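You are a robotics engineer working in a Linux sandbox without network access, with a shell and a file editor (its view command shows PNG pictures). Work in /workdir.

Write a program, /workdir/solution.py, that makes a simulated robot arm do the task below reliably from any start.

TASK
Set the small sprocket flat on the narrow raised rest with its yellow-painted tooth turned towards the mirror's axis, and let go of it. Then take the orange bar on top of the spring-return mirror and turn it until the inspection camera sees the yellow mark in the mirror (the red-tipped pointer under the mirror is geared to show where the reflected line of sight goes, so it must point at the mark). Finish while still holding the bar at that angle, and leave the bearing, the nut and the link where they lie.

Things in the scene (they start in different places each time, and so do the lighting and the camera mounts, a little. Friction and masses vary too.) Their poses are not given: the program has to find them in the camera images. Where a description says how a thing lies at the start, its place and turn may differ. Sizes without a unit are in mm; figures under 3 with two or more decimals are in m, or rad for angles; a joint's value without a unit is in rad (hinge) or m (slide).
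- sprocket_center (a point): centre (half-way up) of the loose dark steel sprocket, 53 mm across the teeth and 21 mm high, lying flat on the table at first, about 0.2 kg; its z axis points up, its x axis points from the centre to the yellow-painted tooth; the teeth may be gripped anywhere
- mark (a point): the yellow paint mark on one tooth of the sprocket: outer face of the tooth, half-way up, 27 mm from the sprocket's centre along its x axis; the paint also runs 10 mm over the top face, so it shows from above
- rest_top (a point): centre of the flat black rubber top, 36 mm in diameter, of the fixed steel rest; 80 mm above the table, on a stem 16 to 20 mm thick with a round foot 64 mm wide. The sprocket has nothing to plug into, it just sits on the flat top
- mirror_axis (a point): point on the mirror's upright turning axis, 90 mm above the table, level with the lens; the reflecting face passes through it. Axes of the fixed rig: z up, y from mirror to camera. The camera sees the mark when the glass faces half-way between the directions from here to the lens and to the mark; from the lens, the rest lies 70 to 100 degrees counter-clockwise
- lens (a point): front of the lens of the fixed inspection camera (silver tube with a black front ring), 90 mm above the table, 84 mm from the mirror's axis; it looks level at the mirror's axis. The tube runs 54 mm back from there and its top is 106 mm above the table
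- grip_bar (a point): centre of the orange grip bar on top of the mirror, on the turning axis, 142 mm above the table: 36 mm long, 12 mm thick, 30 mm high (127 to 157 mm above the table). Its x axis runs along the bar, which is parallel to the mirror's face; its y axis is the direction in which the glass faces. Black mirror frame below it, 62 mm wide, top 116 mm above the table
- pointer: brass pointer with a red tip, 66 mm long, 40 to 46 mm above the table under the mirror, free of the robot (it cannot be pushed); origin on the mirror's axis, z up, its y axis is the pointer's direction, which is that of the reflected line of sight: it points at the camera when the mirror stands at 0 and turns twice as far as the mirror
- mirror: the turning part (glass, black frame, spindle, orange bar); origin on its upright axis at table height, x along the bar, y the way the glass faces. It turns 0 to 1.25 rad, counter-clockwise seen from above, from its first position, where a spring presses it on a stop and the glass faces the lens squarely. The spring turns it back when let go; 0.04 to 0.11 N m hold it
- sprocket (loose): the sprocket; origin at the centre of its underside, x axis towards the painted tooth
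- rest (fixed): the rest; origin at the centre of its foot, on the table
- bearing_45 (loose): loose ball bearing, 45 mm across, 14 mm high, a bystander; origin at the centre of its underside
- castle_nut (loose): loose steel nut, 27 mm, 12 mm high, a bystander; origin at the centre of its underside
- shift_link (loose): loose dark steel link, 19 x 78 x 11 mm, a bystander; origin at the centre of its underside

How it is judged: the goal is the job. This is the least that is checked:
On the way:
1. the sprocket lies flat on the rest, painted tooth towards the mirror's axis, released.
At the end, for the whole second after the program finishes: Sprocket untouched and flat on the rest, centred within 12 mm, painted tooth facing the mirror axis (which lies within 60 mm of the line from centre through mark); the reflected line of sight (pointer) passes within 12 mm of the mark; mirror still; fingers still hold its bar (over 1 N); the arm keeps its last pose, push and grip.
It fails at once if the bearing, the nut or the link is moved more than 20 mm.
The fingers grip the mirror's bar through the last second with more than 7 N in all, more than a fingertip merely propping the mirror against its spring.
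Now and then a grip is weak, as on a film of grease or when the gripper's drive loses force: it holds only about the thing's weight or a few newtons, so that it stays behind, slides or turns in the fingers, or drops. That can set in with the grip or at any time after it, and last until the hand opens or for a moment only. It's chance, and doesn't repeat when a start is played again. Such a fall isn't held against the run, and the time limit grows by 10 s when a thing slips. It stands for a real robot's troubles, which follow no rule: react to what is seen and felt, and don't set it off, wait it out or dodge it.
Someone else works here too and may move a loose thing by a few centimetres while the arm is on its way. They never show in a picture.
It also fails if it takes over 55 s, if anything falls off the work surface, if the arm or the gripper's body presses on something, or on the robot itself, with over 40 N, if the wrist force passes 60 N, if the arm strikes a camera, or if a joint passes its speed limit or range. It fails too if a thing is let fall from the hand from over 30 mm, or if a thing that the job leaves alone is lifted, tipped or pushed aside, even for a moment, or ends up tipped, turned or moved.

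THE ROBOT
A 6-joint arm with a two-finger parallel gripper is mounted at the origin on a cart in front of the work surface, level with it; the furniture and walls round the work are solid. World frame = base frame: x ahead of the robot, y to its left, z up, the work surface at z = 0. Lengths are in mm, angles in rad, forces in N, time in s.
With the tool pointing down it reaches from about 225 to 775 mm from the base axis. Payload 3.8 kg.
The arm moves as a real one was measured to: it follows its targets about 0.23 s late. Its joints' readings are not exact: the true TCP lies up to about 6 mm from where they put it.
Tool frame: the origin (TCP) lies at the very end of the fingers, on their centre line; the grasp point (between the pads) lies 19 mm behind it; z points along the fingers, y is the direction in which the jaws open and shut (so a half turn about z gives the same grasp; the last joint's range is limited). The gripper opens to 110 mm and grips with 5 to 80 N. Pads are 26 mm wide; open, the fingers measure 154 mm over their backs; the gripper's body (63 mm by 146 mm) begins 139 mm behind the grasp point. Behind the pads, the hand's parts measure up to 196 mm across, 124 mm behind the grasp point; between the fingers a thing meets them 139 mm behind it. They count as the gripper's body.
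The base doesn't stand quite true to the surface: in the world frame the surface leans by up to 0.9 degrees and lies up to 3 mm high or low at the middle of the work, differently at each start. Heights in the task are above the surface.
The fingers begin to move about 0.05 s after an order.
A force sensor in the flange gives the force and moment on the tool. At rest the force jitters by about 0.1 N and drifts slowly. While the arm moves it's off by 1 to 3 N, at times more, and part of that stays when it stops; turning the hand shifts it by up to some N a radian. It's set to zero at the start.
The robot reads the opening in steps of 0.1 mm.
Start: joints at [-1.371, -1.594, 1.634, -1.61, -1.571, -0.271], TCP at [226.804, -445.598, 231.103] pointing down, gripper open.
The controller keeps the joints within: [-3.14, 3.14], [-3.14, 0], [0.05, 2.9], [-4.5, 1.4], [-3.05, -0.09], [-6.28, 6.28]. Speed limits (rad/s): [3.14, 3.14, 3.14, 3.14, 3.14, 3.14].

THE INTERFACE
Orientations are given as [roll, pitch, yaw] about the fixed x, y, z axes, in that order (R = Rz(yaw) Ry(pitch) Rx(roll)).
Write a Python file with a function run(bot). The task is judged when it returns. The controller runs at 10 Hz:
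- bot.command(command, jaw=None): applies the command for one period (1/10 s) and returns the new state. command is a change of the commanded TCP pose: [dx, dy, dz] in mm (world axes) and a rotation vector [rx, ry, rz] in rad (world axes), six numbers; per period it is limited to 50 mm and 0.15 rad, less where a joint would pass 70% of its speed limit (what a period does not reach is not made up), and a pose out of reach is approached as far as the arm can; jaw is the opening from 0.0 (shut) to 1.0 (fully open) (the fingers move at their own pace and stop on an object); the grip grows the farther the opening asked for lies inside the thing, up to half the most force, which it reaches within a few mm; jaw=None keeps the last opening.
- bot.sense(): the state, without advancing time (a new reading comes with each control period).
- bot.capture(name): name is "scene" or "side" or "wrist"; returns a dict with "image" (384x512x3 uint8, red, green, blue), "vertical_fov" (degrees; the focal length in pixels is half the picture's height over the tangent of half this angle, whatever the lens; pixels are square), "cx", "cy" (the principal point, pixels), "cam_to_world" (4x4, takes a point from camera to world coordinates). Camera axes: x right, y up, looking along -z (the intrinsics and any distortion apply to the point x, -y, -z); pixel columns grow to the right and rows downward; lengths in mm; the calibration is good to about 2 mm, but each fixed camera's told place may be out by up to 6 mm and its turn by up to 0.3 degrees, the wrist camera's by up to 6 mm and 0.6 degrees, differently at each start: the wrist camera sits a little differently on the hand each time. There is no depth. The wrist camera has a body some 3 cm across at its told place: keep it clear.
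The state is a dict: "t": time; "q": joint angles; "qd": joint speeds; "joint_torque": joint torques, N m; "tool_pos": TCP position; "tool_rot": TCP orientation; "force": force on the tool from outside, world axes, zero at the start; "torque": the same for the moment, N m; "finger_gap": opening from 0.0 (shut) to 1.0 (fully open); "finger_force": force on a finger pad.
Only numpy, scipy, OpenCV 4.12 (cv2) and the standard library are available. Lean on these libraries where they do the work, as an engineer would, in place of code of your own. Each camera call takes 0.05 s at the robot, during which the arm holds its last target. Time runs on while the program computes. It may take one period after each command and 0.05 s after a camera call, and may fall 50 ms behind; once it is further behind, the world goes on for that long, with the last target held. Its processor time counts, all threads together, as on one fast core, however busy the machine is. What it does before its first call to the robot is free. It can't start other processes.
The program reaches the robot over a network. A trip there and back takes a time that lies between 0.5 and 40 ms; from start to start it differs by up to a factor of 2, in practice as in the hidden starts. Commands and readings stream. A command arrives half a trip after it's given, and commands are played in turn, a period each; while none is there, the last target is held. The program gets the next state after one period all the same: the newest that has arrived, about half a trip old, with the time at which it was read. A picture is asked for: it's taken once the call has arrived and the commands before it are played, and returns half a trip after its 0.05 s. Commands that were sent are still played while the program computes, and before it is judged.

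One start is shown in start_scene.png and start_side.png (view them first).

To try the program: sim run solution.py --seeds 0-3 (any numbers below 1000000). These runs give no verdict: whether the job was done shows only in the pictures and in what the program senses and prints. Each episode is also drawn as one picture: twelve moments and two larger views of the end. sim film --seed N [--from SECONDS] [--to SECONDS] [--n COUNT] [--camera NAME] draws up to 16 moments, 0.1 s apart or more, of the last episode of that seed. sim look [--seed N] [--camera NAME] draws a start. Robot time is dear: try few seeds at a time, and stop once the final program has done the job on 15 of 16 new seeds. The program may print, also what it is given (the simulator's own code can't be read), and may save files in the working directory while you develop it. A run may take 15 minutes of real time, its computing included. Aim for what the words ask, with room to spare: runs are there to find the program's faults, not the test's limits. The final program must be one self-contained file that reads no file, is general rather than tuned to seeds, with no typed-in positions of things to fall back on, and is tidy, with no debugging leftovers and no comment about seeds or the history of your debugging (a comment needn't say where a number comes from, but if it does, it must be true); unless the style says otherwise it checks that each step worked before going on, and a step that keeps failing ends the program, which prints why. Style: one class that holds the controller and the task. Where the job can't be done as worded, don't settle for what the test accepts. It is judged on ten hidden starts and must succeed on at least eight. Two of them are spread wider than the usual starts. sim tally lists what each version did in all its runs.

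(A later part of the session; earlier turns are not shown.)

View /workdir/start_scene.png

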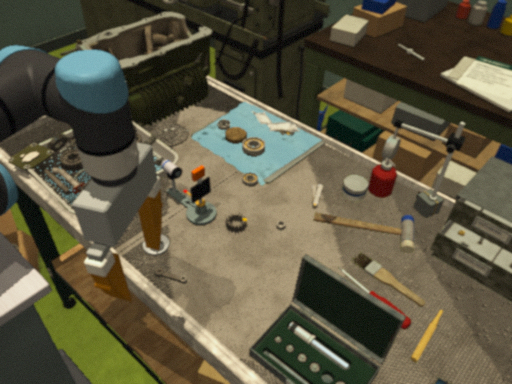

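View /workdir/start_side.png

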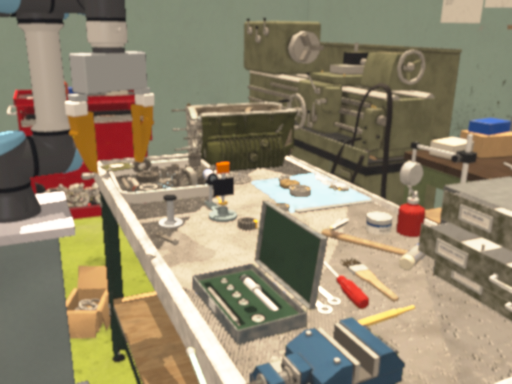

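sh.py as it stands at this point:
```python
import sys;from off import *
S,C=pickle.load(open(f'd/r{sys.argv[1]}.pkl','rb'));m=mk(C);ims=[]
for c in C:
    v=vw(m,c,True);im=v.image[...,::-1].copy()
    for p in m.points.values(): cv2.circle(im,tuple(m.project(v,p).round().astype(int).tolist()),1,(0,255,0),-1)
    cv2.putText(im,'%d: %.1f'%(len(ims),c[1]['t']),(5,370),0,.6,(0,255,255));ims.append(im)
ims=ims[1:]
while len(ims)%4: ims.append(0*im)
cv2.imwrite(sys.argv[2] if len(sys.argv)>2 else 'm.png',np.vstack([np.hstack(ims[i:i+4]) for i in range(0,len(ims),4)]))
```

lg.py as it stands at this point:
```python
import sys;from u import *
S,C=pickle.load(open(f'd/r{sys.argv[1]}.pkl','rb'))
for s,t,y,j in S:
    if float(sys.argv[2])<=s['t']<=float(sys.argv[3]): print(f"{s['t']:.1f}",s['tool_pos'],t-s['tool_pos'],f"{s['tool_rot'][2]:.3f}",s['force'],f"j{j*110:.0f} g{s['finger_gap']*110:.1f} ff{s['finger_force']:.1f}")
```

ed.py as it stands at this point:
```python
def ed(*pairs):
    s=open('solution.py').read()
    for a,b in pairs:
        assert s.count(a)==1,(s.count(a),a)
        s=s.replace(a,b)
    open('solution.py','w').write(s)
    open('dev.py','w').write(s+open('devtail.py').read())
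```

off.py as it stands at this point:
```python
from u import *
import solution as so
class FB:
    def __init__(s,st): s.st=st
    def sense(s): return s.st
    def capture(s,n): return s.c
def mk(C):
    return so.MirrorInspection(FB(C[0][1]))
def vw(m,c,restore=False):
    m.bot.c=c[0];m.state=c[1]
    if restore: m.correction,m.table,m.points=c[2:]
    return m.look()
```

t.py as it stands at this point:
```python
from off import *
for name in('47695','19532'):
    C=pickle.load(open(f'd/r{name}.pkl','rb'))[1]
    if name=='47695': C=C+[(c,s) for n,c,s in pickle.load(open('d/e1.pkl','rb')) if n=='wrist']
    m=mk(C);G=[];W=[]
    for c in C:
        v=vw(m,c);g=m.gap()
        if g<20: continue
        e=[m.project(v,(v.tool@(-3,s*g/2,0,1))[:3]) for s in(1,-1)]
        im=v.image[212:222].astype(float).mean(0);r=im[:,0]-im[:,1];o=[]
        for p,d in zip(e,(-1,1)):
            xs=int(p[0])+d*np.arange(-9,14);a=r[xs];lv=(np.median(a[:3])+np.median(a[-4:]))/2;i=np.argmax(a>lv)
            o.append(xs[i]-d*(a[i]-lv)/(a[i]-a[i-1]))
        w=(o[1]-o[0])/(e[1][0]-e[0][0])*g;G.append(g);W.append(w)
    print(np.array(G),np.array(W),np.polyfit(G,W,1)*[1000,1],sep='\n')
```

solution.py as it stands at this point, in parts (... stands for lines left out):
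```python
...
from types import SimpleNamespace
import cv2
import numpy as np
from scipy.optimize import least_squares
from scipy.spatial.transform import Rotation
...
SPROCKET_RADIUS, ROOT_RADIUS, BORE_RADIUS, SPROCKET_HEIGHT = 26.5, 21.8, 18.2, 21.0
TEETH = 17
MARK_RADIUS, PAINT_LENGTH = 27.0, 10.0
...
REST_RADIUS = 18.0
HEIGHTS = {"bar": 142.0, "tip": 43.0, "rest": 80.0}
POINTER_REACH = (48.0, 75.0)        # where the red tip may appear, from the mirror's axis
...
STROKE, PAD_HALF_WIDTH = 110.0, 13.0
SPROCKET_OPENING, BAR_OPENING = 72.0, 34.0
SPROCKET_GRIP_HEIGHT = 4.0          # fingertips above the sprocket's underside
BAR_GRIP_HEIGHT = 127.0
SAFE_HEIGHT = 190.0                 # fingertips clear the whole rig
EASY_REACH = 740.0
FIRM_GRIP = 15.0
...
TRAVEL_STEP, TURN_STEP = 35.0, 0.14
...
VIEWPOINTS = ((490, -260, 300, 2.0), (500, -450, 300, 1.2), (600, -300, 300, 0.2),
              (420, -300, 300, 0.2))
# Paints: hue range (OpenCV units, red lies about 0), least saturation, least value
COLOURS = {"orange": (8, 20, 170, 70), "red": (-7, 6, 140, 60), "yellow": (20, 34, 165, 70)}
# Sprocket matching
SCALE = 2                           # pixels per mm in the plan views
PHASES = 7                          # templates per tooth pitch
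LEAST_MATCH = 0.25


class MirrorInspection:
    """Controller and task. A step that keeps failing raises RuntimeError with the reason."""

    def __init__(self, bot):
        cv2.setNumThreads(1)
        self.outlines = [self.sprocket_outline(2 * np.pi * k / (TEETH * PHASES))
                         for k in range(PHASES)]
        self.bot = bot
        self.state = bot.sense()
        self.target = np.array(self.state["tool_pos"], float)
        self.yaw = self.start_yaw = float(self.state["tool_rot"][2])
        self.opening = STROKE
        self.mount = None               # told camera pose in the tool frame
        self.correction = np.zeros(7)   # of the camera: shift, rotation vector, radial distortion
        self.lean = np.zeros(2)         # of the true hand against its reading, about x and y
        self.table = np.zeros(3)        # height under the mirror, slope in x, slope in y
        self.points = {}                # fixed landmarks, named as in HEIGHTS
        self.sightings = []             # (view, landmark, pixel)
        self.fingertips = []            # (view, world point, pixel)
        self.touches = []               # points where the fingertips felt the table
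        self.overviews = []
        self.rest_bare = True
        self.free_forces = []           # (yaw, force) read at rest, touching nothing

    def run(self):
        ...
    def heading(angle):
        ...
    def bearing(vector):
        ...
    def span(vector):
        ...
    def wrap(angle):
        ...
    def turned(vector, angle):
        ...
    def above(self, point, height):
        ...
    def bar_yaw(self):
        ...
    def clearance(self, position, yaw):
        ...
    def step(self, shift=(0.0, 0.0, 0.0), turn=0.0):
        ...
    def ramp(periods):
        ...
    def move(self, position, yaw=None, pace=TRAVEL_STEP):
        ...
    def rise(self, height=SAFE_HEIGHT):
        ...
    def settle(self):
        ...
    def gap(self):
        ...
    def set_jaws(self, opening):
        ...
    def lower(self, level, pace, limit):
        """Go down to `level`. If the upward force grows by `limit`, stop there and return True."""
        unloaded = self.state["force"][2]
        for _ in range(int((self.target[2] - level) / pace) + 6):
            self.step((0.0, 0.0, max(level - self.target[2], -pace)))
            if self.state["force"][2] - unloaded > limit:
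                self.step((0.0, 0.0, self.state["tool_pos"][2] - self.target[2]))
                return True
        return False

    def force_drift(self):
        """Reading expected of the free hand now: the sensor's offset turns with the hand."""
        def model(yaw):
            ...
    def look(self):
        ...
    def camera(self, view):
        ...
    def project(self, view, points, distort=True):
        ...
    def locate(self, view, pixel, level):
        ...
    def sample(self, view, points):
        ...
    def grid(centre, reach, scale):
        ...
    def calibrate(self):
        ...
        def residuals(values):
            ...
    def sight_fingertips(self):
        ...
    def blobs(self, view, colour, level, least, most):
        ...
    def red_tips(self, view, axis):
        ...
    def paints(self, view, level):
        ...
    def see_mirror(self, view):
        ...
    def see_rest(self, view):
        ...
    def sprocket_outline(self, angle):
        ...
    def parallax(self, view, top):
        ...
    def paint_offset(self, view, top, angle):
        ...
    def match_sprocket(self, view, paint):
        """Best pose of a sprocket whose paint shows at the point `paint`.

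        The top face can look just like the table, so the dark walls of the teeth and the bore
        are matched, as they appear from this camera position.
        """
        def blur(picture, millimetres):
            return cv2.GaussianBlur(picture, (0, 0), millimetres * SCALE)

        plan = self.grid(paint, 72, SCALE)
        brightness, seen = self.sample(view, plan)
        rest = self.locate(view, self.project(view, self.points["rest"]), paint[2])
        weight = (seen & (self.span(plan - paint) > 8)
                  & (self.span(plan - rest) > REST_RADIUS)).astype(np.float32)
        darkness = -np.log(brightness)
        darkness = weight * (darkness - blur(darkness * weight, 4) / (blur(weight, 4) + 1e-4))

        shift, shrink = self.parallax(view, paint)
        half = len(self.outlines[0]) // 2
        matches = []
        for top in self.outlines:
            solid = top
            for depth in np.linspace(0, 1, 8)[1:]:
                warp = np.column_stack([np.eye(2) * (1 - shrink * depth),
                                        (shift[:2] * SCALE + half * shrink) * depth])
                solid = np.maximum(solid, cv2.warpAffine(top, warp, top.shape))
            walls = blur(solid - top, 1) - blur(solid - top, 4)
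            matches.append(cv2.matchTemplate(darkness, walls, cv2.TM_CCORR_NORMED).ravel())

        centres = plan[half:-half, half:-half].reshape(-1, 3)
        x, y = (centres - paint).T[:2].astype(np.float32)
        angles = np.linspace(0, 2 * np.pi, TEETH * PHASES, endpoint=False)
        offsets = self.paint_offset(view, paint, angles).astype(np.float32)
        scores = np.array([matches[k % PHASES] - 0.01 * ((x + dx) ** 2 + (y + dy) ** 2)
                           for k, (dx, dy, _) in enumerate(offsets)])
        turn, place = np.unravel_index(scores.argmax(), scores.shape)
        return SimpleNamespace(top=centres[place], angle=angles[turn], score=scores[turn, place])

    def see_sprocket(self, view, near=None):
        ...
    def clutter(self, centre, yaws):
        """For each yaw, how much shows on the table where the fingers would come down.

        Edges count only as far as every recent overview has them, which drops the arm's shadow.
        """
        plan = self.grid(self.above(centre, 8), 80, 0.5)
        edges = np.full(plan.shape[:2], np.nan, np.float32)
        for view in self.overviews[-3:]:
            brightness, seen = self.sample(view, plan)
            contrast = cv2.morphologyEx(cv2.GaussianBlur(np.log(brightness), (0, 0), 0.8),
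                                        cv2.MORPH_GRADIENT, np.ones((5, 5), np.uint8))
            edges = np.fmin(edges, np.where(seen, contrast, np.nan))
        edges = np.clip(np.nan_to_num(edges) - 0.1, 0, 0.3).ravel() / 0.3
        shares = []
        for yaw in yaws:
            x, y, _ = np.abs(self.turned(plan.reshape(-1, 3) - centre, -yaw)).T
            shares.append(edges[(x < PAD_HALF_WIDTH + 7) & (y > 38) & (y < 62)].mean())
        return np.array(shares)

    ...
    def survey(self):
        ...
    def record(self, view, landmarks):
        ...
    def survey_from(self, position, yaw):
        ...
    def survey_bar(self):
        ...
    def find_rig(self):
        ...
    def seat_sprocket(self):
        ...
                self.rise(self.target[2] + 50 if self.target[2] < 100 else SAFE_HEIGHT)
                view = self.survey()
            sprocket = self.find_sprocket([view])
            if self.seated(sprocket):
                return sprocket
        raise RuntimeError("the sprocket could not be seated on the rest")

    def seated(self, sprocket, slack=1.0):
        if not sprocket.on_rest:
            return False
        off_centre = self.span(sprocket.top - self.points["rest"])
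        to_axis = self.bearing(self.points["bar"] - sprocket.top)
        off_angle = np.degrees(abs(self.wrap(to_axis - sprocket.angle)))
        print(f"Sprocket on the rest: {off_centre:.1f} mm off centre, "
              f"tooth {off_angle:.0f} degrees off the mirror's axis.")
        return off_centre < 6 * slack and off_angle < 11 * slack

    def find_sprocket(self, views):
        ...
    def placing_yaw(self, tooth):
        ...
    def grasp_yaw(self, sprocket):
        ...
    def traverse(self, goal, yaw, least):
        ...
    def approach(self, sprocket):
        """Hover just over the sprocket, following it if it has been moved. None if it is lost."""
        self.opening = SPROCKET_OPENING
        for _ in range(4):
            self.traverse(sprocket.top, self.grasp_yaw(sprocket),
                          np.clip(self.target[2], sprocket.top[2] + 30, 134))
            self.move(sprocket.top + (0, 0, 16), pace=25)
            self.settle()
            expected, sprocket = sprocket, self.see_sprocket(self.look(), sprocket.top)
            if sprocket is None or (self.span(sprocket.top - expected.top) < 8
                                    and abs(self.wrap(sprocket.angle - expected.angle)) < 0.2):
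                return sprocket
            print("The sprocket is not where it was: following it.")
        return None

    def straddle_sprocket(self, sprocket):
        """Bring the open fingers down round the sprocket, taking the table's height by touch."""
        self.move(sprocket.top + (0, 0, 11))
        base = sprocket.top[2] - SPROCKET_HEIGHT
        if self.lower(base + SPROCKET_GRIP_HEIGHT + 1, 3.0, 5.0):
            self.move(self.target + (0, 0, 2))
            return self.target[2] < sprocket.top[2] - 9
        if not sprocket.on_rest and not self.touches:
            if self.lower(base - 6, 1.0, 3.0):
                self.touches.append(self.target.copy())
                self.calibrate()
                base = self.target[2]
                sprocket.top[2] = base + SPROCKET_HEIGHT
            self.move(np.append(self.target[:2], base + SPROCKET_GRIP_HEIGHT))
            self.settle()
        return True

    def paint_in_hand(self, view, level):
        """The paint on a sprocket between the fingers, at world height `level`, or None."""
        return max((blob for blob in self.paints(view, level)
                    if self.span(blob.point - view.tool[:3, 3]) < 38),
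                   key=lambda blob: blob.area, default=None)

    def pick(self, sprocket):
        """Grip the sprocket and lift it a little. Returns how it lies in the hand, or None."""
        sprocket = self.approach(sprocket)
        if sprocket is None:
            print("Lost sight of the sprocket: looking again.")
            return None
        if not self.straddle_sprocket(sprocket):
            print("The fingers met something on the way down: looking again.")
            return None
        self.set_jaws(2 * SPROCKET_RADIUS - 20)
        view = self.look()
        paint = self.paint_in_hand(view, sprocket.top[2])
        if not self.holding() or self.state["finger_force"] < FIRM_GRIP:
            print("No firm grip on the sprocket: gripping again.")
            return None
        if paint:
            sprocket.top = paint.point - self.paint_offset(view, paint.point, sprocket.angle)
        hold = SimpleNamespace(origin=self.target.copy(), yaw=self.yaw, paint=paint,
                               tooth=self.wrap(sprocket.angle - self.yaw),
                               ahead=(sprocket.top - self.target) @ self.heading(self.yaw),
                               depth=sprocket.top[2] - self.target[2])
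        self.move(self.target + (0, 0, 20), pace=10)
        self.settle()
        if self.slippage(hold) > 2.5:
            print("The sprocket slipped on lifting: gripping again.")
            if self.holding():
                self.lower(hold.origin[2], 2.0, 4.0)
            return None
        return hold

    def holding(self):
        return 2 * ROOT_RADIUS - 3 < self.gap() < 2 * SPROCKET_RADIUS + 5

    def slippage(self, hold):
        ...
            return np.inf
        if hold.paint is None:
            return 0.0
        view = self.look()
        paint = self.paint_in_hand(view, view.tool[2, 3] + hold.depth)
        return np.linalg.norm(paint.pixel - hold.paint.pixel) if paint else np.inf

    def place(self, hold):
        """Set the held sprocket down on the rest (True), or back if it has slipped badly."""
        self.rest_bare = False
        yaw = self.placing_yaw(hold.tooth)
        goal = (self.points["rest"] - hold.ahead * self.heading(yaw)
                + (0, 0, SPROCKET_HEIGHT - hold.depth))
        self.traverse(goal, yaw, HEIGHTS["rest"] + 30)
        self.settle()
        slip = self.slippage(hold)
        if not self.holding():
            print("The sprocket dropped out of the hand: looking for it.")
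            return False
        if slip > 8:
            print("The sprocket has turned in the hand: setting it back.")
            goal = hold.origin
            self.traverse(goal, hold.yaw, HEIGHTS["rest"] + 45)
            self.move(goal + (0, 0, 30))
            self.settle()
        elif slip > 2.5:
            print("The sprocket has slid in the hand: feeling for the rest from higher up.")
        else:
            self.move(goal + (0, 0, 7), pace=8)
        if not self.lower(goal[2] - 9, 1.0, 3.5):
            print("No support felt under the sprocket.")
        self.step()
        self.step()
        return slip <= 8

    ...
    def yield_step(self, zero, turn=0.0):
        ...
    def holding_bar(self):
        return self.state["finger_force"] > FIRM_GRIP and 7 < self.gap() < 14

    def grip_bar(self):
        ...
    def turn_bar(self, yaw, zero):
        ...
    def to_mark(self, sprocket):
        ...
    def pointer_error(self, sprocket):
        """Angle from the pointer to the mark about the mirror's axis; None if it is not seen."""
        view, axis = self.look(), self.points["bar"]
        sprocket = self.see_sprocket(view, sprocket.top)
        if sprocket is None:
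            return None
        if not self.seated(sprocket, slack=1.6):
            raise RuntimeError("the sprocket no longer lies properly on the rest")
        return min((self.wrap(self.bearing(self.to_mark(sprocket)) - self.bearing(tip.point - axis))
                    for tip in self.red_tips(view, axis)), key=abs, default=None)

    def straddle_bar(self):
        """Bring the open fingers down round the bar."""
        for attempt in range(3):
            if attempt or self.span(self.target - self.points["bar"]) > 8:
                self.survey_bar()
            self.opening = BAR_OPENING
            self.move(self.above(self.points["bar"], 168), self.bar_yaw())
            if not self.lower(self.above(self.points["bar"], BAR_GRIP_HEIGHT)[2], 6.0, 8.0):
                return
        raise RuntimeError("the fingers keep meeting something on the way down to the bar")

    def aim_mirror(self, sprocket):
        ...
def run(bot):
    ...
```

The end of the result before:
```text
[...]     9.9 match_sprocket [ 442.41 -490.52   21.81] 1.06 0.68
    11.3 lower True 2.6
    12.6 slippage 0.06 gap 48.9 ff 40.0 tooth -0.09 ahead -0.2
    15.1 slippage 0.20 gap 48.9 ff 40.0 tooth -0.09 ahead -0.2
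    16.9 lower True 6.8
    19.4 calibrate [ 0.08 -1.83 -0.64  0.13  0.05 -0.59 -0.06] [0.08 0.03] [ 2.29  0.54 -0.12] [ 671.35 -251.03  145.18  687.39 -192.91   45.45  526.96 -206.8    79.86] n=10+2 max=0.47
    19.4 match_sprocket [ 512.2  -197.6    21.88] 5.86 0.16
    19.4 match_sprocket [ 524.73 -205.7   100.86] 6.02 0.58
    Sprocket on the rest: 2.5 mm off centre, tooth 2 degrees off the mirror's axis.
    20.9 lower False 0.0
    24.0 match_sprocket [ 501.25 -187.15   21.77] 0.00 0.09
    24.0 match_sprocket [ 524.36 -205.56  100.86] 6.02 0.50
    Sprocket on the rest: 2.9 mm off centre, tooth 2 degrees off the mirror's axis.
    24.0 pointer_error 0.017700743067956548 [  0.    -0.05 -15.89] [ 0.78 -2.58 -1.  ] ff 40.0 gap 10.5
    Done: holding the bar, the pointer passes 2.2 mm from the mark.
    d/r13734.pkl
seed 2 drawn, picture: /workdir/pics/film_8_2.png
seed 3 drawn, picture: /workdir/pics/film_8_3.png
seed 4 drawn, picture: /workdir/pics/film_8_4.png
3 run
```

```bash
cd /workdir; python3 sh.py 21440; python3 lg.py 13734 10.7 12; python3 lg.py 21440 15.6 17.3
```

View /workdir/m.png

```text
10.7 [ 442.43 -490.56   21.64] [-0.01  0.04 -6.83] 1.148 [-0.44  3.64  0.01] j72 g72.0 ff0.0
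10.8 [ 442.43 -490.55   18.65] [-0.02  0.03 -6.84] 1.148 [-0.4   3.98  0.09] j72 g72.0 ff0.0
10.9 [ 442.42 -490.55   15.66] [-0.01  0.03 -6.85] 1.148 [-0.32  4.67  0.17] j72 g72.0 ff0.0
11.0 [ 442.42 -490.54   12.65] [-0.01  0.02 -6.85] 1.148 [-0.08  4.36  0.63] j72 g72.0 ff0.0
11.1 [ 442.42 -490.53    9.71] [-0.    0.01 -3.9 ] 1.148 [-0.64  4.13  0.6 ] j72 g72.0 ff0.0
11.2 [ 442.56 -490.79    8.37] [-0.15  0.27 -2.56] 1.148 [-3.69  9.17 17.59] j72 g72.0 ff8.4
11.3 [ 442.65 -490.9     8.11] [-0.23  0.38  0.26] 1.148 [-5.45 11.74 22.78] j72 g72.0 ff11.2
11.4 [ 442.6  -490.83    8.42] [-0.19  0.31  0.96] 1.149 [-4.76 10.28 16.62] j72 g72.0 ff8.1
11.5 [ 442.54 -490.7     8.89] [-0.13  0.18  1.48] 1.149 [-2.41  7.48  8.15] j72 g72.0 ff4.0
11.6 [ 442.5  -490.65    9.41] [-0.09  0.13  0.96] 1.148 [-0.62  4.3   1.21] j33 g65.2 ff0.5
11.7 [ 442.39 -490.47    9.71] [ 0.02 -0.05  0.66] 1.148 [ 0.04  4.4  -1.71] j33 g48.9 ff40.0
11.8 [ 442.35 -490.43    9.93] [ 0.06 -0.09  0.44] 1.148 [ 0.01  4.11 -1.57] j33 g48.9 ff40.0
12.0 [ 442.33 -490.39   10.17] [ 0.09 -0.13  3.53] 1.148 [ 0.33  4.3  -1.89] j33 g48.9 ff40.0
15.7 [ 382.92 -340.22  104.54] [ 0.03 -0.04 -7.99] -0.395 [-0.44 -3.16 -1.4 ] j33 g48.6 ff40.0
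15.8 [ 382.93 -340.22  101.39] [  0.02  -0.04 -10.06] -0.395 [-0.7  -3.35 -2.25] j33 g48.6 ff40.0
15.9 [ 382.9  -340.18   97.13] [ 0.05 -0.08 -9.29] -0.395 [-1.34 -3.58 -2.45] j33 g48.6 ff40.0
16.0 [ 382.89 -340.17   92.93] [ 0.06 -0.09 -6.83] -0.395 [-1.13 -3.99 -2.17] j33 g48.6 ff40.0
16.1 [ 382.87 -340.14   89.58] [ 0.08 -0.12 -4.48] -0.395 [-2.02 -3.52 -3.28] j33 g48.6 ff40.0
16.2 [ 382.87 -340.12   87.27] [ 0.09 -0.13 -3.17] -0.395 [-1.53 -3.49 -2.33] j33 g48.6 ff40.0
16.3 [ 382.88 -340.13   85.68] [ 0.08 -0.12 -2.58] -0.395 [-1.5  -3.28 -1.56] j33 g48.6 ff40.0
16.4 [ 382.87 -340.14   84.41] [ 0.08 -0.12 -2.32] -0.395 [-1.63 -3.55 -1.91] j33 g48.6 ff40.0
16.5 [ 382.88 -340.14   83.31] [ 0.07 -0.11 -2.21] -0.395 [-1.7  -3.47 -1.93] j33 g48.6 ff40.0
16.6 [ 382.88 -340.14   82.26] [ 0.08 -0.12 -2.16] -0.395 [-1.4  -3.34 -1.99] j33 g48.6 ff40.0
16.7 [ 383.12 -340.44   81.82] [-0.16  0.18 -2.73] -0.395 [-3.91 -0.76 13.65] j33 g48.6 ff40.0
16.8 [ 383.38 -340.79   81.59] [-0.43  0.53  0.24] -0.395 [-4.65  0.04 20.7 ] j33 g48.6 ff40.0
16.9 [ 383.38 -340.77   81.73] [-0.43  0.51  0.1 ] -0.395 [-3.04 -1.73 12.32] j33 g48.6 ff40.0
17.0 [ 383.33 -340.72   81.89] [-0.37  0.46 -0.07] -0.395 [-0.96 -4.3   4.71] j33 g48.6 ff40.0
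17.1 [ 383.13 -340.48   81.85] [-0.17  0.23 -0.03] -0.395 [-1.88 -3.06 -0.44] j72 g55.5 ff0.0
17.2 [ 382.95 -340.26   81.71] [0.   0.01 0.11] -0.395 [-1.43 -3.29 -0.32] j72 g69.9 ff0.0
17.3 [ 382.95 -340.25   81.77] [ 0.   -0.    0.06] -0.395 [-1.41 -3.31 -0.48] j72 g71.8 ff0.0
```

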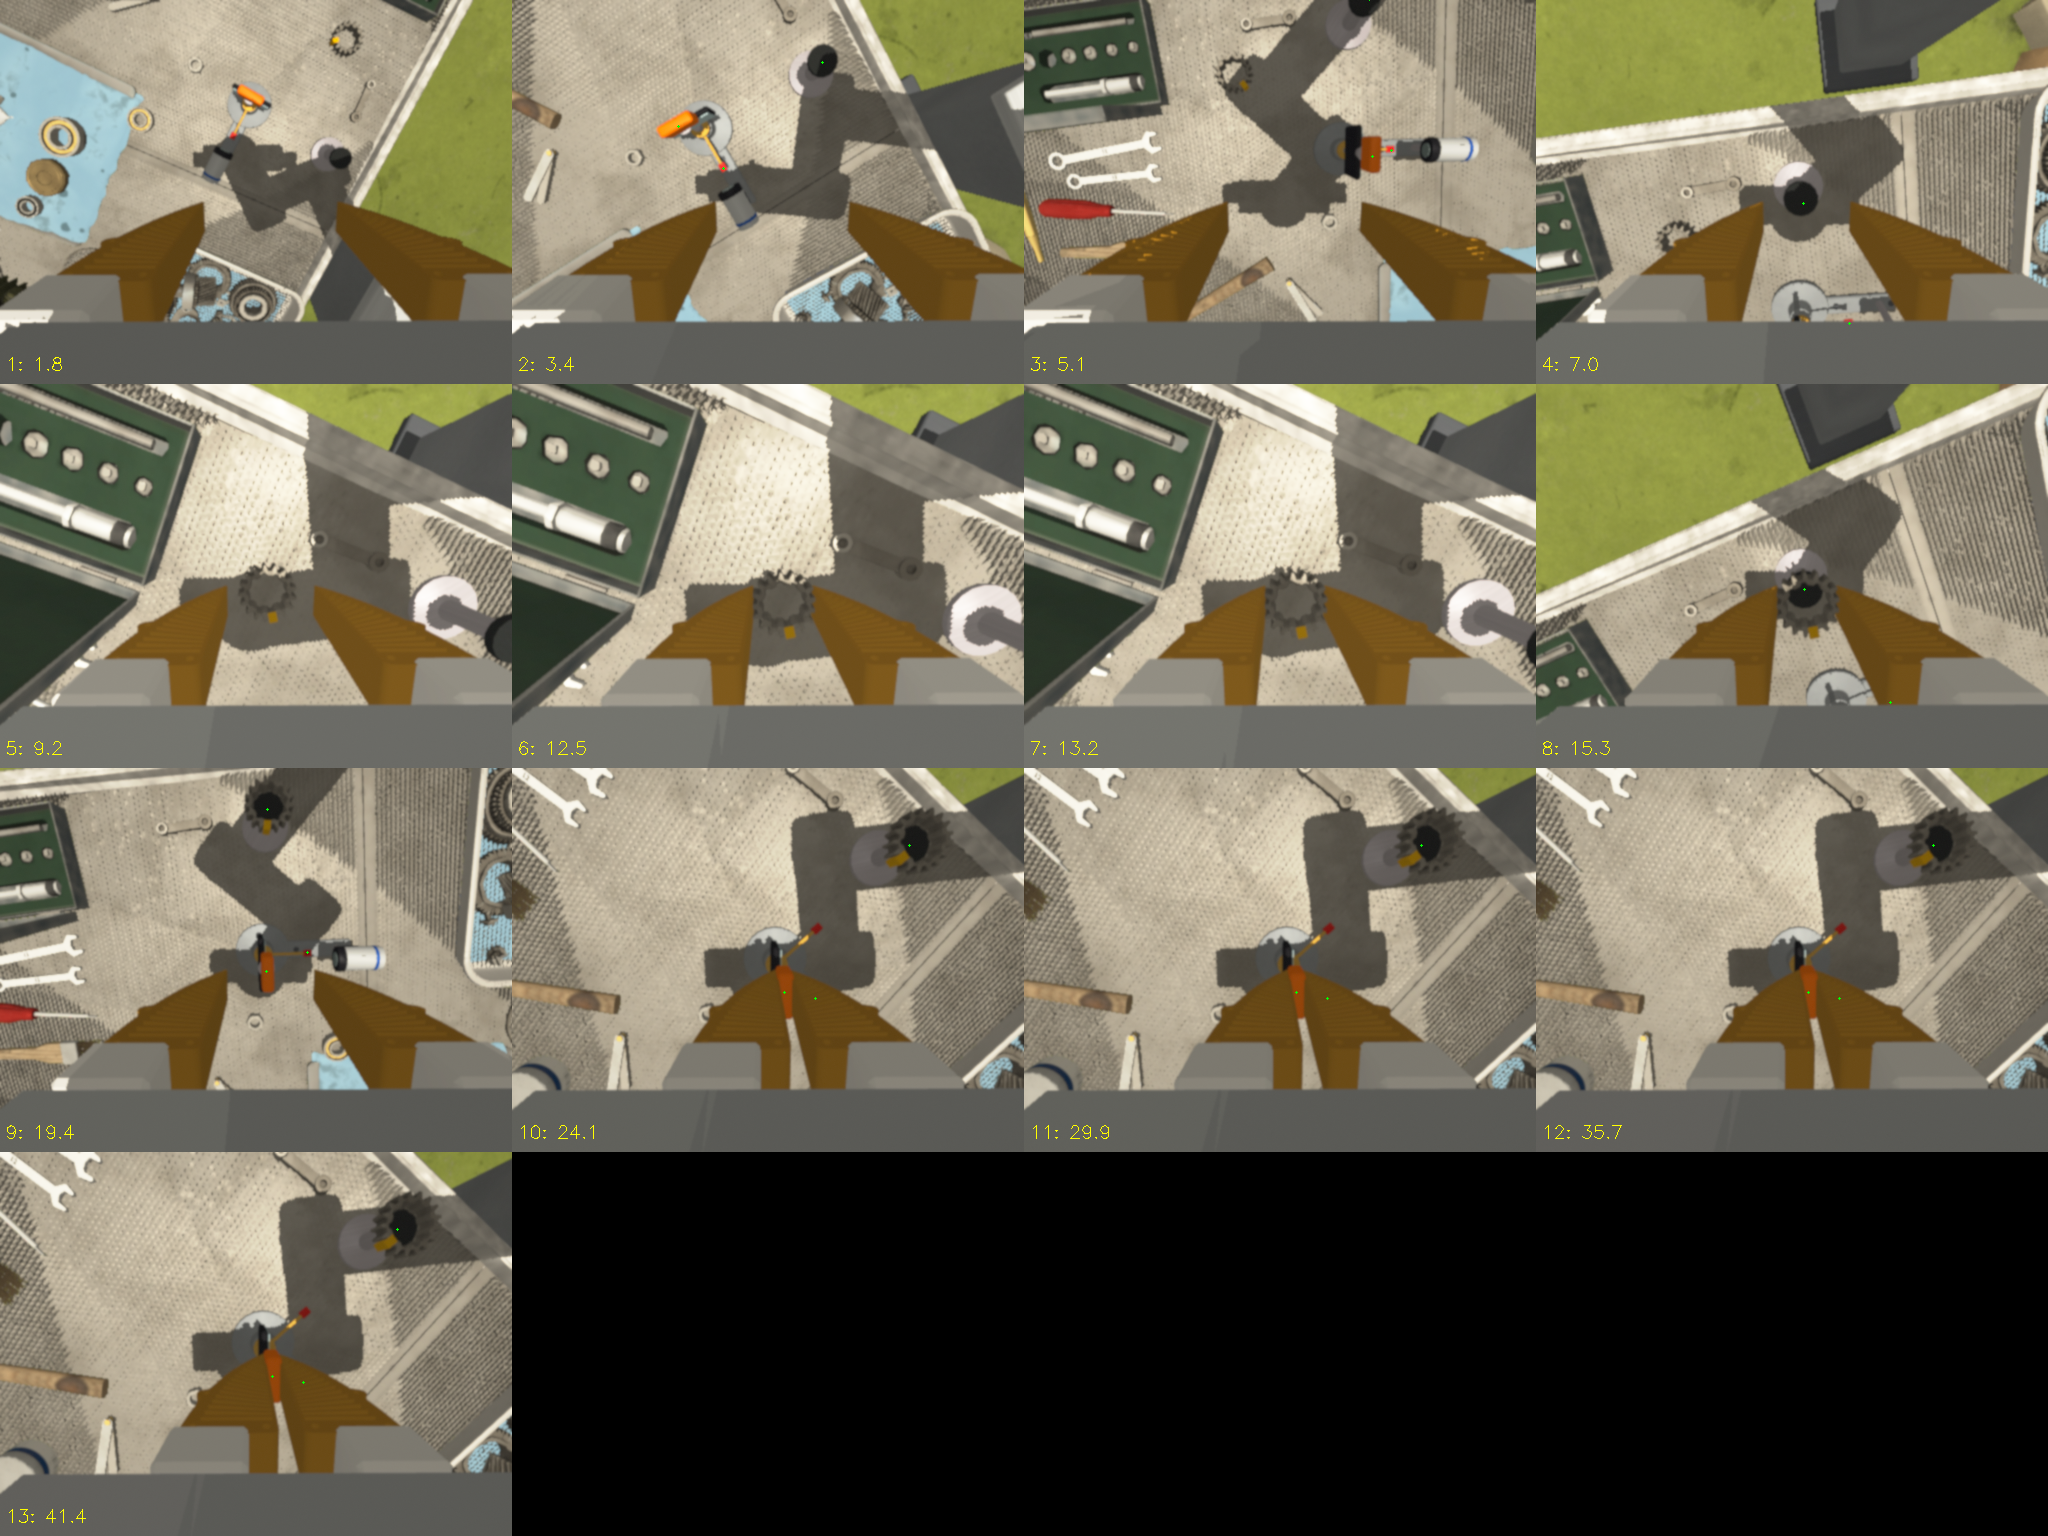

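```bash
cd /workdir; python3 - <<'E'
from ed import ed
s=open('solution.py').read()
def between(a,b): return s[s.index(a):s.index(b)]
ed(("""        darkness = weight * (darkness - blur(darkness * weight, 4) / (blur(weight, 4) + 1e-4))
""","""        darkness -= blur(darkness * weight, DETAIL) / (blur(weight, DETAIL) + 1e-4)
        darkness = weight * np.tanh(darkness / FAINT)       # strong shadow edges count no more
"""),
("blur(solid - top, 4)","blur(solid - top, DETAIL)"),
("LEAST_MATCH = 0.25","DETAIL = 3.0                        # coarser shading than this is ignored\nFAINT = 0.06                        # relative contrast of the teeth in shadow\nLEAST_MATCH = 0.25"),
("""                self.step((0.0, 0.0, self.state["tool_pos"][2] - self.target[2]))
                return True
""","""                self.step((0.0, 0.0, self.state["tool_pos"][2] - self.target[2]))
                if self.state["force"][2] - unloaded > limit:
                    return True
            if self.state["tool_pos"][2] < level + 0.7:
                break
"""),
("int((self.target[2] - level) / pace) + 6","int((self.target[2] - level) / pace) + 12"),
("If the upward force grows by `limit`, stop there and return True.","On a lasting upward force of `limit`, stop and return True."),
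(between("        self.move(sprocket.top + (0, 0, 11))","    def paint_in_hand("),'''        self.move(sprocket.top + (0, 0, 12))
        base = sprocket.top[2] - SPROCKET_HEIGHT
        if sprocket.on_rest:
            return not self.lower(base + SPROCKET_GRIP_HEIGHT, 3.0, 5.0)
        if self.lower(base + 10, 3.0, 5.0):
            return False
        if self.lower(base - 7, 1.2, 3.0):
            self.touches = [self.target.copy()]
            self.calibrate()
            sprocket.top[2] = self.target[2] + SPROCKET_HEIGHT
        self.move(self.target + (0, 0, SPROCKET_GRIP_HEIGHT))
        self.step()
        return True

'''),
("sprocket.top + (0, 0, 16), pace=25","sprocket.top + (0, 0, 20), pace=25"),
("goal + (0, 0, 7), pace=8","goal + (0, 0, 10), pace=8"),
("self.set_jaws(2 * SPROCKET_RADIUS - 20)","self.set_jaws(0.0)"),
("""        if not self.holding() or self.state["finger_force"] < FIRM_GRIP:
""","""        if abs(self.gap() - 2 * SPROCKET_RADIUS) > 9 or not self.firm():
"""),
("return 2 * ROOT_RADIUS - 3 < self.gap() < 2 * SPROCKET_RADIUS + 5","""return self.gap() > 3

    def firm(self):
        return self.state["finger_force"] > FIRM_GRIP"""),
("""return self.state["finger_force"] > FIRM_GRIP and 7""","return self.firm() and 7"),
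("if self.slippage(hold) > 2.5:","if self.slippage(hold) > 2.5 or not self.firm():"),
("The sprocket slipped on lifting","The grip gave way on lifting"),
("""        self.traverse(goal, yaw, HEIGHTS["rest"] + 30)
""","""        self.leave_overhang()
        self.traverse(goal, yaw, HEIGHTS["rest"] + 30)
"""),
("""            goal = hold.origin
""","""            goal = np.append(clear[:2], hold.origin[2])
"""),
("        self.leave_overhang()\n","        self.leave_overhang()\n        clear = self.target\n"),
("    def place(self",'''    def leave_overhang(self):
        """Draw a sprocket that had fallen under the rest's top or the mirror out sideways."""
        for name, radius in (("rest", REST_RADIUS), ("bar", 32)):
            away = self.target - self.points[name]
            lacking = radius + SPROCKET_RADIUS + 8 - self.span(away)
            if lacking > 0 and self.target[2] < self.points["rest"][2]:
                self.move(self.target + lacking * self.heading(self.bearing(away)), pace=10)

    def place(self'''),
("""            if sprocket is None or (self.span(sprocket.top - expected.top) < 8
                                    and abs(self.wrap(sprocket.angle - expected.angle)) < 0.2):
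                return sprocket
""","""            if sprocket is None:
                # Found again just where it was lost: it is there, but hidden from this side.
                hidden = self.lost_at is not None and self.span(expected.top - self.lost_at) < 6
                self.lost_at = expected.top
                return expected if hidden else None
            if (self.span(sprocket.top - expected.top) < 8
                    and abs(self.wrap(sprocket.angle - expected.angle)) < 0.2):
                return sprocket
"""),
("        self.rest_bare = True\n","        self.rest_bare = True\n        self.lost_at = None             # where the sprocket last failed to show from close\n"),
("""            shares.append(edges[(x < PAD_HALF_WIDTH + 7) & (y > 38) & (y < 62)].mean())
""","""            shares.append(edges[(x < PAD_HALF_WIDTH + 7) & (y > 38) & (y < 62)].mean()
                          + 0.5 * edges[(x < 35) & (y > 62) & (y < 100)].mean())
"""),
("self.above(centre, 8), 80, 0.5","self.above(centre, 8), 106, 0.5"),
("where the fingers would come down","where the hand would come down"),
(between("        sprocket = self.see_sprocket(view, sprocket.top)\n","    def straddle_bar"),'''        expected = sprocket.top + self.paint_offset(view, sprocket.top, sprocket.angle)
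        shift = min((blob.point - expected for blob in self.paints(view, sprocket.top[2])),
                    key=self.span, default=None)
        if shift is None or self.span(shift) > 10:
            return None
        wanted = self.bearing(self.to_mark(sprocket) + shift)
        return min((self.wrap(wanted - self.bearing(tip.point - axis))
                    for tip in self.red_tips(view, axis)), key=abs, default=None)

'''),
("def seated(self, sprocket, slack=1.0)","def seated(self, sprocket)"),
("6 * slack and off_angle < 11 * slack","6 and off_angle < 11"),
("None if it is not seen.","None unless both show."),
)
E
cat > t.py <<'E'
from off import *
import glob,sys
for f in sys.argv[1:] or sorted(glob.glob('d/r*.pkl')):
    C=pickle.load(open(f,'rb'))[1];m=mk(C);print(f)
    for i,c in enumerate(C):
        if i<1: continue
        v=vw(m,c[:2]+C[-1][2:],True);h=cv2.cvtColor(v.image,cv2.COLOR_RGB2HSV)
        at=lambda b:(h[round(b.pixel[1]),round(b.pixel[0])].tolist(),round(b.area))
        for b in m.paints(v,22):
            p=m.locate(v,b.pixel,m.points['rest'][2]+21)
            if m.span(p-m.points['rest'])>45:p=b.point
            o=[]
            for so.DETAIL,so.FAINT in[(4,9),(4,.1),(3,.06),(2,.06),(2,.03)]:
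                r=m.match_sprocket(v,p);o+=[r.score]
            print(i,p.round(),at(b),np.array(o),round(r.angle,2))
        print('     ',{k:at(b) for k,b in m.see_mirror(v).items()},[at(b) for b in m.red_tips(v,m.points['bar'])]) if m.red_tips(v,m.points['bar']) else 0
E
python3 t.py
```

```text
d/r13734.pkl
1 [ 455. -471.   22.] ([30, 225, 227], 90) [0.73 0.64 0.58 0.58 0.5 ] 1.06
      {'bar': ([18, 223, 233], 582), 'tip': ([2, 211, 234], 70)} [([2, 211, 234], 70)]
2 [ 682. -250.   22.] ([22, 174, 234], 47) [0.14 0.1  0.08 0.08 0.07] 2.11
      {'bar': ([19, 220, 233], 528), 'tip': ([1, 201, 189], 82)} [([1, 201, 189], 82)]
3 [ 456. -471.   22.] ([29, 255, 222], 127) [0.74 0.64 0.57 0.55 0.47] 1.06
      {} [([1, 205, 226], 82)]
4 [ 456. -469.   22.] ([23, 255, 138], 177) [0.73 0.68 0.6  0.55 0.49] 1.06
5 [ 454. -472.   22.] ([26, 250, 235], 69) [0.67 0.56 0.52 0.53 0.46] 1.06
6 [ 454. -472.   22.] ([26, 255, 230], 70) [0.66 0.58 0.51 0.47 0.41] 1.06
7 [ 456. -464.   22.] ([26, 251, 232], 81) [0.4  0.35 0.3  0.25 0.22] 1.06
8 [ 557. -215.  101.] ([22, 226, 169], 142) [0.26 0.23 0.19 0.15 0.13] 5.97
9 [ 546. -214.  101.] ([22, 241, 206], 158) [0.58 0.37 0.33 0.35 0.29] 6.02
      {'bar': ([11, 205, 158], 406), 'tip': ([1, 207, 211], 70)} [([1, 207, 211], 70)]
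10 [ 547. -215.  101.] ([22, 235, 190], 225) [0.5  0.34 0.3  0.29 0.25] 6.02
      {} [([2, 203, 183], 93)]
d/r19532.pkl
1 [ 427. -523.   22.] ([26, 219, 246], 73) [0.74 0.68 0.61 0.58 0.52] 3.48
      {'bar': ([15, 211, 249], 445), 'tip': ([2, 207, 244], 89)} [([2, 207, 244], 89)]
3 [ 426. -521.   22.] ([27, 226, 249], 80) [0.75 0.66 0.6  0.58 0.51] 3.48
      {} [([2, 214, 240], 93)]
4 [ 426. -522.   22.] ([22, 240, 166], 78) [0.59 0.49 0.47 0.46 0.42] 3.48
5 [ 425. -521.   22.] ([22, 243, 166], 79) [0.57 0.49 0.44 0.4  0.37] 3.48
6 [ 418. -526.   22.] ([22, 243, 167], 86) [0.37 0.28 0.26 0.24 0.22] 3.48
7 [ 475. -321.  106.] ([28, 255, 253], 177) [0.32 0.32 0.27 0.24 0.22] 0.05
8 [ 467. -323.  106.] ([28, 255, 253], 131) [0.35 0.27 0.28 0.35 0.29] 0.05
9 [ 469. -323.  106.] ([27, 224, 248], 175) [0.54 0.41 0.38 0.4  0.34] 0.05
      {'bar': ([11, 205, 164], 464), 'tip': ([2, 210, 241], 88)} [([2, 210, 241], 88)]
10 [ 472. -324.  106.] ([26, 231, 247], 248) [0.4  0.32 0.3  0.3  0.26] 0.05
      {} [([2, 202, 242], 96)]
d/r21440.pkl
1 [ 466. -511.   22.] ([24, 255, 241], 121) [0.7  0.62 0.55 0.53 0.46] 0.69
1 [ 554. -353.   22.] ([24, 168, 251], 90) [0.19 0.09 0.08 0.08 0.08] 6.12
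      {'bar': ([18, 208, 255], 500), 'tip': ([2, 209, 171], 83)} [([2, 209, 171], 83)]
2 [ 555. -353.   22.] ([24, 167, 250], 128) [0.11 0.12 0.11 0.09 0.09] 4.28
      {'bar': ([19, 219, 255], 579), 'tip': ([2, 200, 251], 109)} [([2, 200, 251], 109)]
3 [ 453. -491.   22.] ([22, 236, 132], 93) [0.49 0.38 0.34 0.34 0.3 ] 0.69
3 [ 558. -363.   22.] ([19, 170, 111], 39) [0.16 0.14 0.12 0.11 0.1 ] 5.6
      {'bar': ([12, 230, 144], 658), 'tip': ([2, 220, 243], 80)} [([2, 220, 243], 80)]
5 [ 450. -494.   22.] ([22, 238, 149], 65) [0.4  0.36 0.36 0.35 0.34] 0.69
6 [ 449. -494.   22.] ([21, 234, 149], 66) [0.36 0.31 0.3  0.28 0.27] 0.69
7 [ 456. -489.   22.] ([21, 234, 149], 79) [0.32 0.28 0.28 0.26 0.25] 0.69
8 [ 416. -346.   96.] ([22, 242, 134], 133) [0.12 0.16 0.12 0.08 0.09] 6.12
9 [ 405. -344.   96.] ([22, 238, 132], 174) [0.32 0.3  0.29 0.29 0.27] 6.18
      {'bar': ([13, 234, 146], 520), 'tip': ([1, 218, 116], 80)} [([1, 218, 116], 80)]
10 [ 406. -345.   96.] ([22, 239, 125], 256) [0.21 0.19 0.18 0.2  0.19] 6.18
      {} [([1, 219, 120], 89)]
11 [ 406. -345.   96.] ([22, 239, 125], 257) [0.2  0.19 0.18 0.2  0.19] 6.18
      {} [([1, 217, 120], 92)]
12 [ 406. -345.   96.] ([21, 235, 125], 256) [0.2  0.19 0.18 0.2  0.19] 6.18
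      {} [([1, 219, 119], 92)]
13 [ 406. -345.   96.] ([22, 239, 125], 255) [0.2  0.19 0.18 0.2  0.19] 6.18
      {} [([1, 216, 119], 93)]
d/r47695.pkl
1 [ 569. -377.   22.] ([26, 255, 250], 78) [0.58 0.48 0.45 0.47 0.4 ] 2.11
      {'bar': ([16, 231, 250], 576), 'tip': ([1, 214, 229], 103)} [([1, 214, 229], 103)]
2 [ 569. -375.   22.] ([25, 255, 247], 125) [0.76 0.65 0.59 0.59 0.5 ] 2.11
2 [ 627. -299.   22.] ([20, 165, 119], 87) [0.07 0.09 0.07 0.07 0.07] 1.58
3 [ 569. -377.   22.] ([27, 255, 252], 84) [0.51 0.39 0.36 0.37 0.32] 2.11
3 [ 622. -300.   22.] ([20, 144, 113], 154) [0.09 0.09 0.09 0.08 0.07] 0.48
4 [ 568. -377.   22.] ([27, 255, 253], 76) [0.49 0.44 0.42 0.41 0.38] 2.11
5 [ 567. -377.   22.] ([27, 255, 253], 76) [0.45 0.44 0.4  0.38 0.35] 2.11
6 [ 564. -369.   22.] ([27, 255, 253], 89) [0.35 0.31 0.25 0.23 0.2 ] 2.11
7 [ 519. -243.   99.] ([22, 246, 143], 162) [0.14 0.1  0.09 0.1  0.09] 5.65
8 [ 512. -237.   99.] ([22, 246, 144], 133) [0.47 0.35 0.34 0.35 0.32] 5.7
8 [ 632. -308.   22.] ([21, 170, 232], 195) [0.07 0.11 0.1  0.09 0.09] 3.22
9 [ 509. -235.   99.] ([27, 255, 252], 188) [0.59 0.38 0.34 0.33 0.28] 5.7
      {'bar': ([13, 237, 141], 553), 'tip': ([1, 217, 229], 108)} [([1, 217, 229], 108)]
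10 [ 510. -236.   99.] ([25, 255, 250], 282) [0.5  0.36 0.31 0.28 0.25] 5.7
      {} [([1, 211, 233], 92)]
11 [ 510. -236.   99.] ([26, 255, 250], 278) [0.49 0.35 0.3  0.27 0.24] 5.7
      {} [([1, 212, 232], 91)]
d/r48688.pkl
1 [ 541. -383.   22.] ([22, 247, 157], 70) [0.38 0.32 0.32 0.34 0.3 ] 2.53
1 [ 627. -283.   22.] ([21, 177, 230], 57) [0.11 0.11 0.1  0.09 0.09] 2.9
      {'bar': ([16, 242, 247], 548), 'tip': ([1, 219, 120], 57)} [([1, 219, 120], 57)]
2 [ 541. -381.   22.] ([21, 251, 143], 109) [0.69 0.64 0.58 0.56 0.5 ] 2.53
2 [ 636. -266.   22.] ([19, 172, 221], 253) [0.11 0.15 0.14 0.13 0.13] 5.28
      {'bar': ([13, 239, 162], 538), 'tip': ([1, 222, 123], 83)} [([1, 222, 123], 83)]
3 [ 541. -384.   22.] ([24, 255, 243], 76) [0.21 0.2  0.21 0.22 0.19] 2.59
3 [ 626. -278.   22.] ([26, 165, 241], 78) [0.09 0.08 0.07 0.09 0.08] 4.91
3 [ 638. -281.   22.] ([24, 171, 239], 59) [0.11 0.1  0.09 0.1  0.09] 4.17
      {'bar': ([14, 247, 219], 674), 'tip': ([1, 224, 117], 64)} [([1, 224, 117], 64)]
      {} [([1, 231, 125], 61)]
5 [ 558. -393.   22.] ([25, 255, 250], 75) [0.43 0.32 0.31 0.34 0.3 ] 2.59
6 [ 558. -393.   22.] ([24, 255, 247], 73) [0.52 0.39 0.39 0.41 0.36] 2.59
7 [ 558. -393.   22.] ([24, 255, 247], 73) [0.48 0.41 0.37 0.35 0.32] 2.53
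8 [ 550. -390.   22.] ([24, 255, 247], 87) [0.5  0.44 0.38 0.34 0.31] 2.53
9 [ 581. -243.   22.] ([21, 247, 152], 193) [0.16 0.14 0.12 0.13 0.11] 1.27
9 [ 642. -277.   22.] ([23, 170, 250], 118) [0.13 0.11 0.12 0.13 0.13] 3.12
      {} [([1, 225, 126], 68)]
10 [ 510. -226.  100.] ([24, 255, 246], 155) [0.61 0.36 0.32 0.32 0.27] 5.81
10 [ 633. -269.   22.] ([23, 171, 245], 53) [0.07 0.09 0.08 0.07 0.07] 3.27
10 [ 645. -240.   22.] ([22, 169, 234], 86) [0.12 0.11 0.11 0.1  0.1 ] 0.84
      {'bar': ([14, 246, 207], 472), 'tip': ([1, 225, 118], 74)} [([1, 225, 118], 74)]
11 [ 511. -227.  100.] ([25, 255, 249], 237) [0.51 0.32 0.28 0.25 0.23] 5.81
      {} [([2, 198, 242], 84)]
12 [ 511. -227.  100.] ([25, 255, 248], 230) [0.51 0.32 0.27 0.25 0.22] 5.81
      {} [([2, 199, 241], 85)]
```

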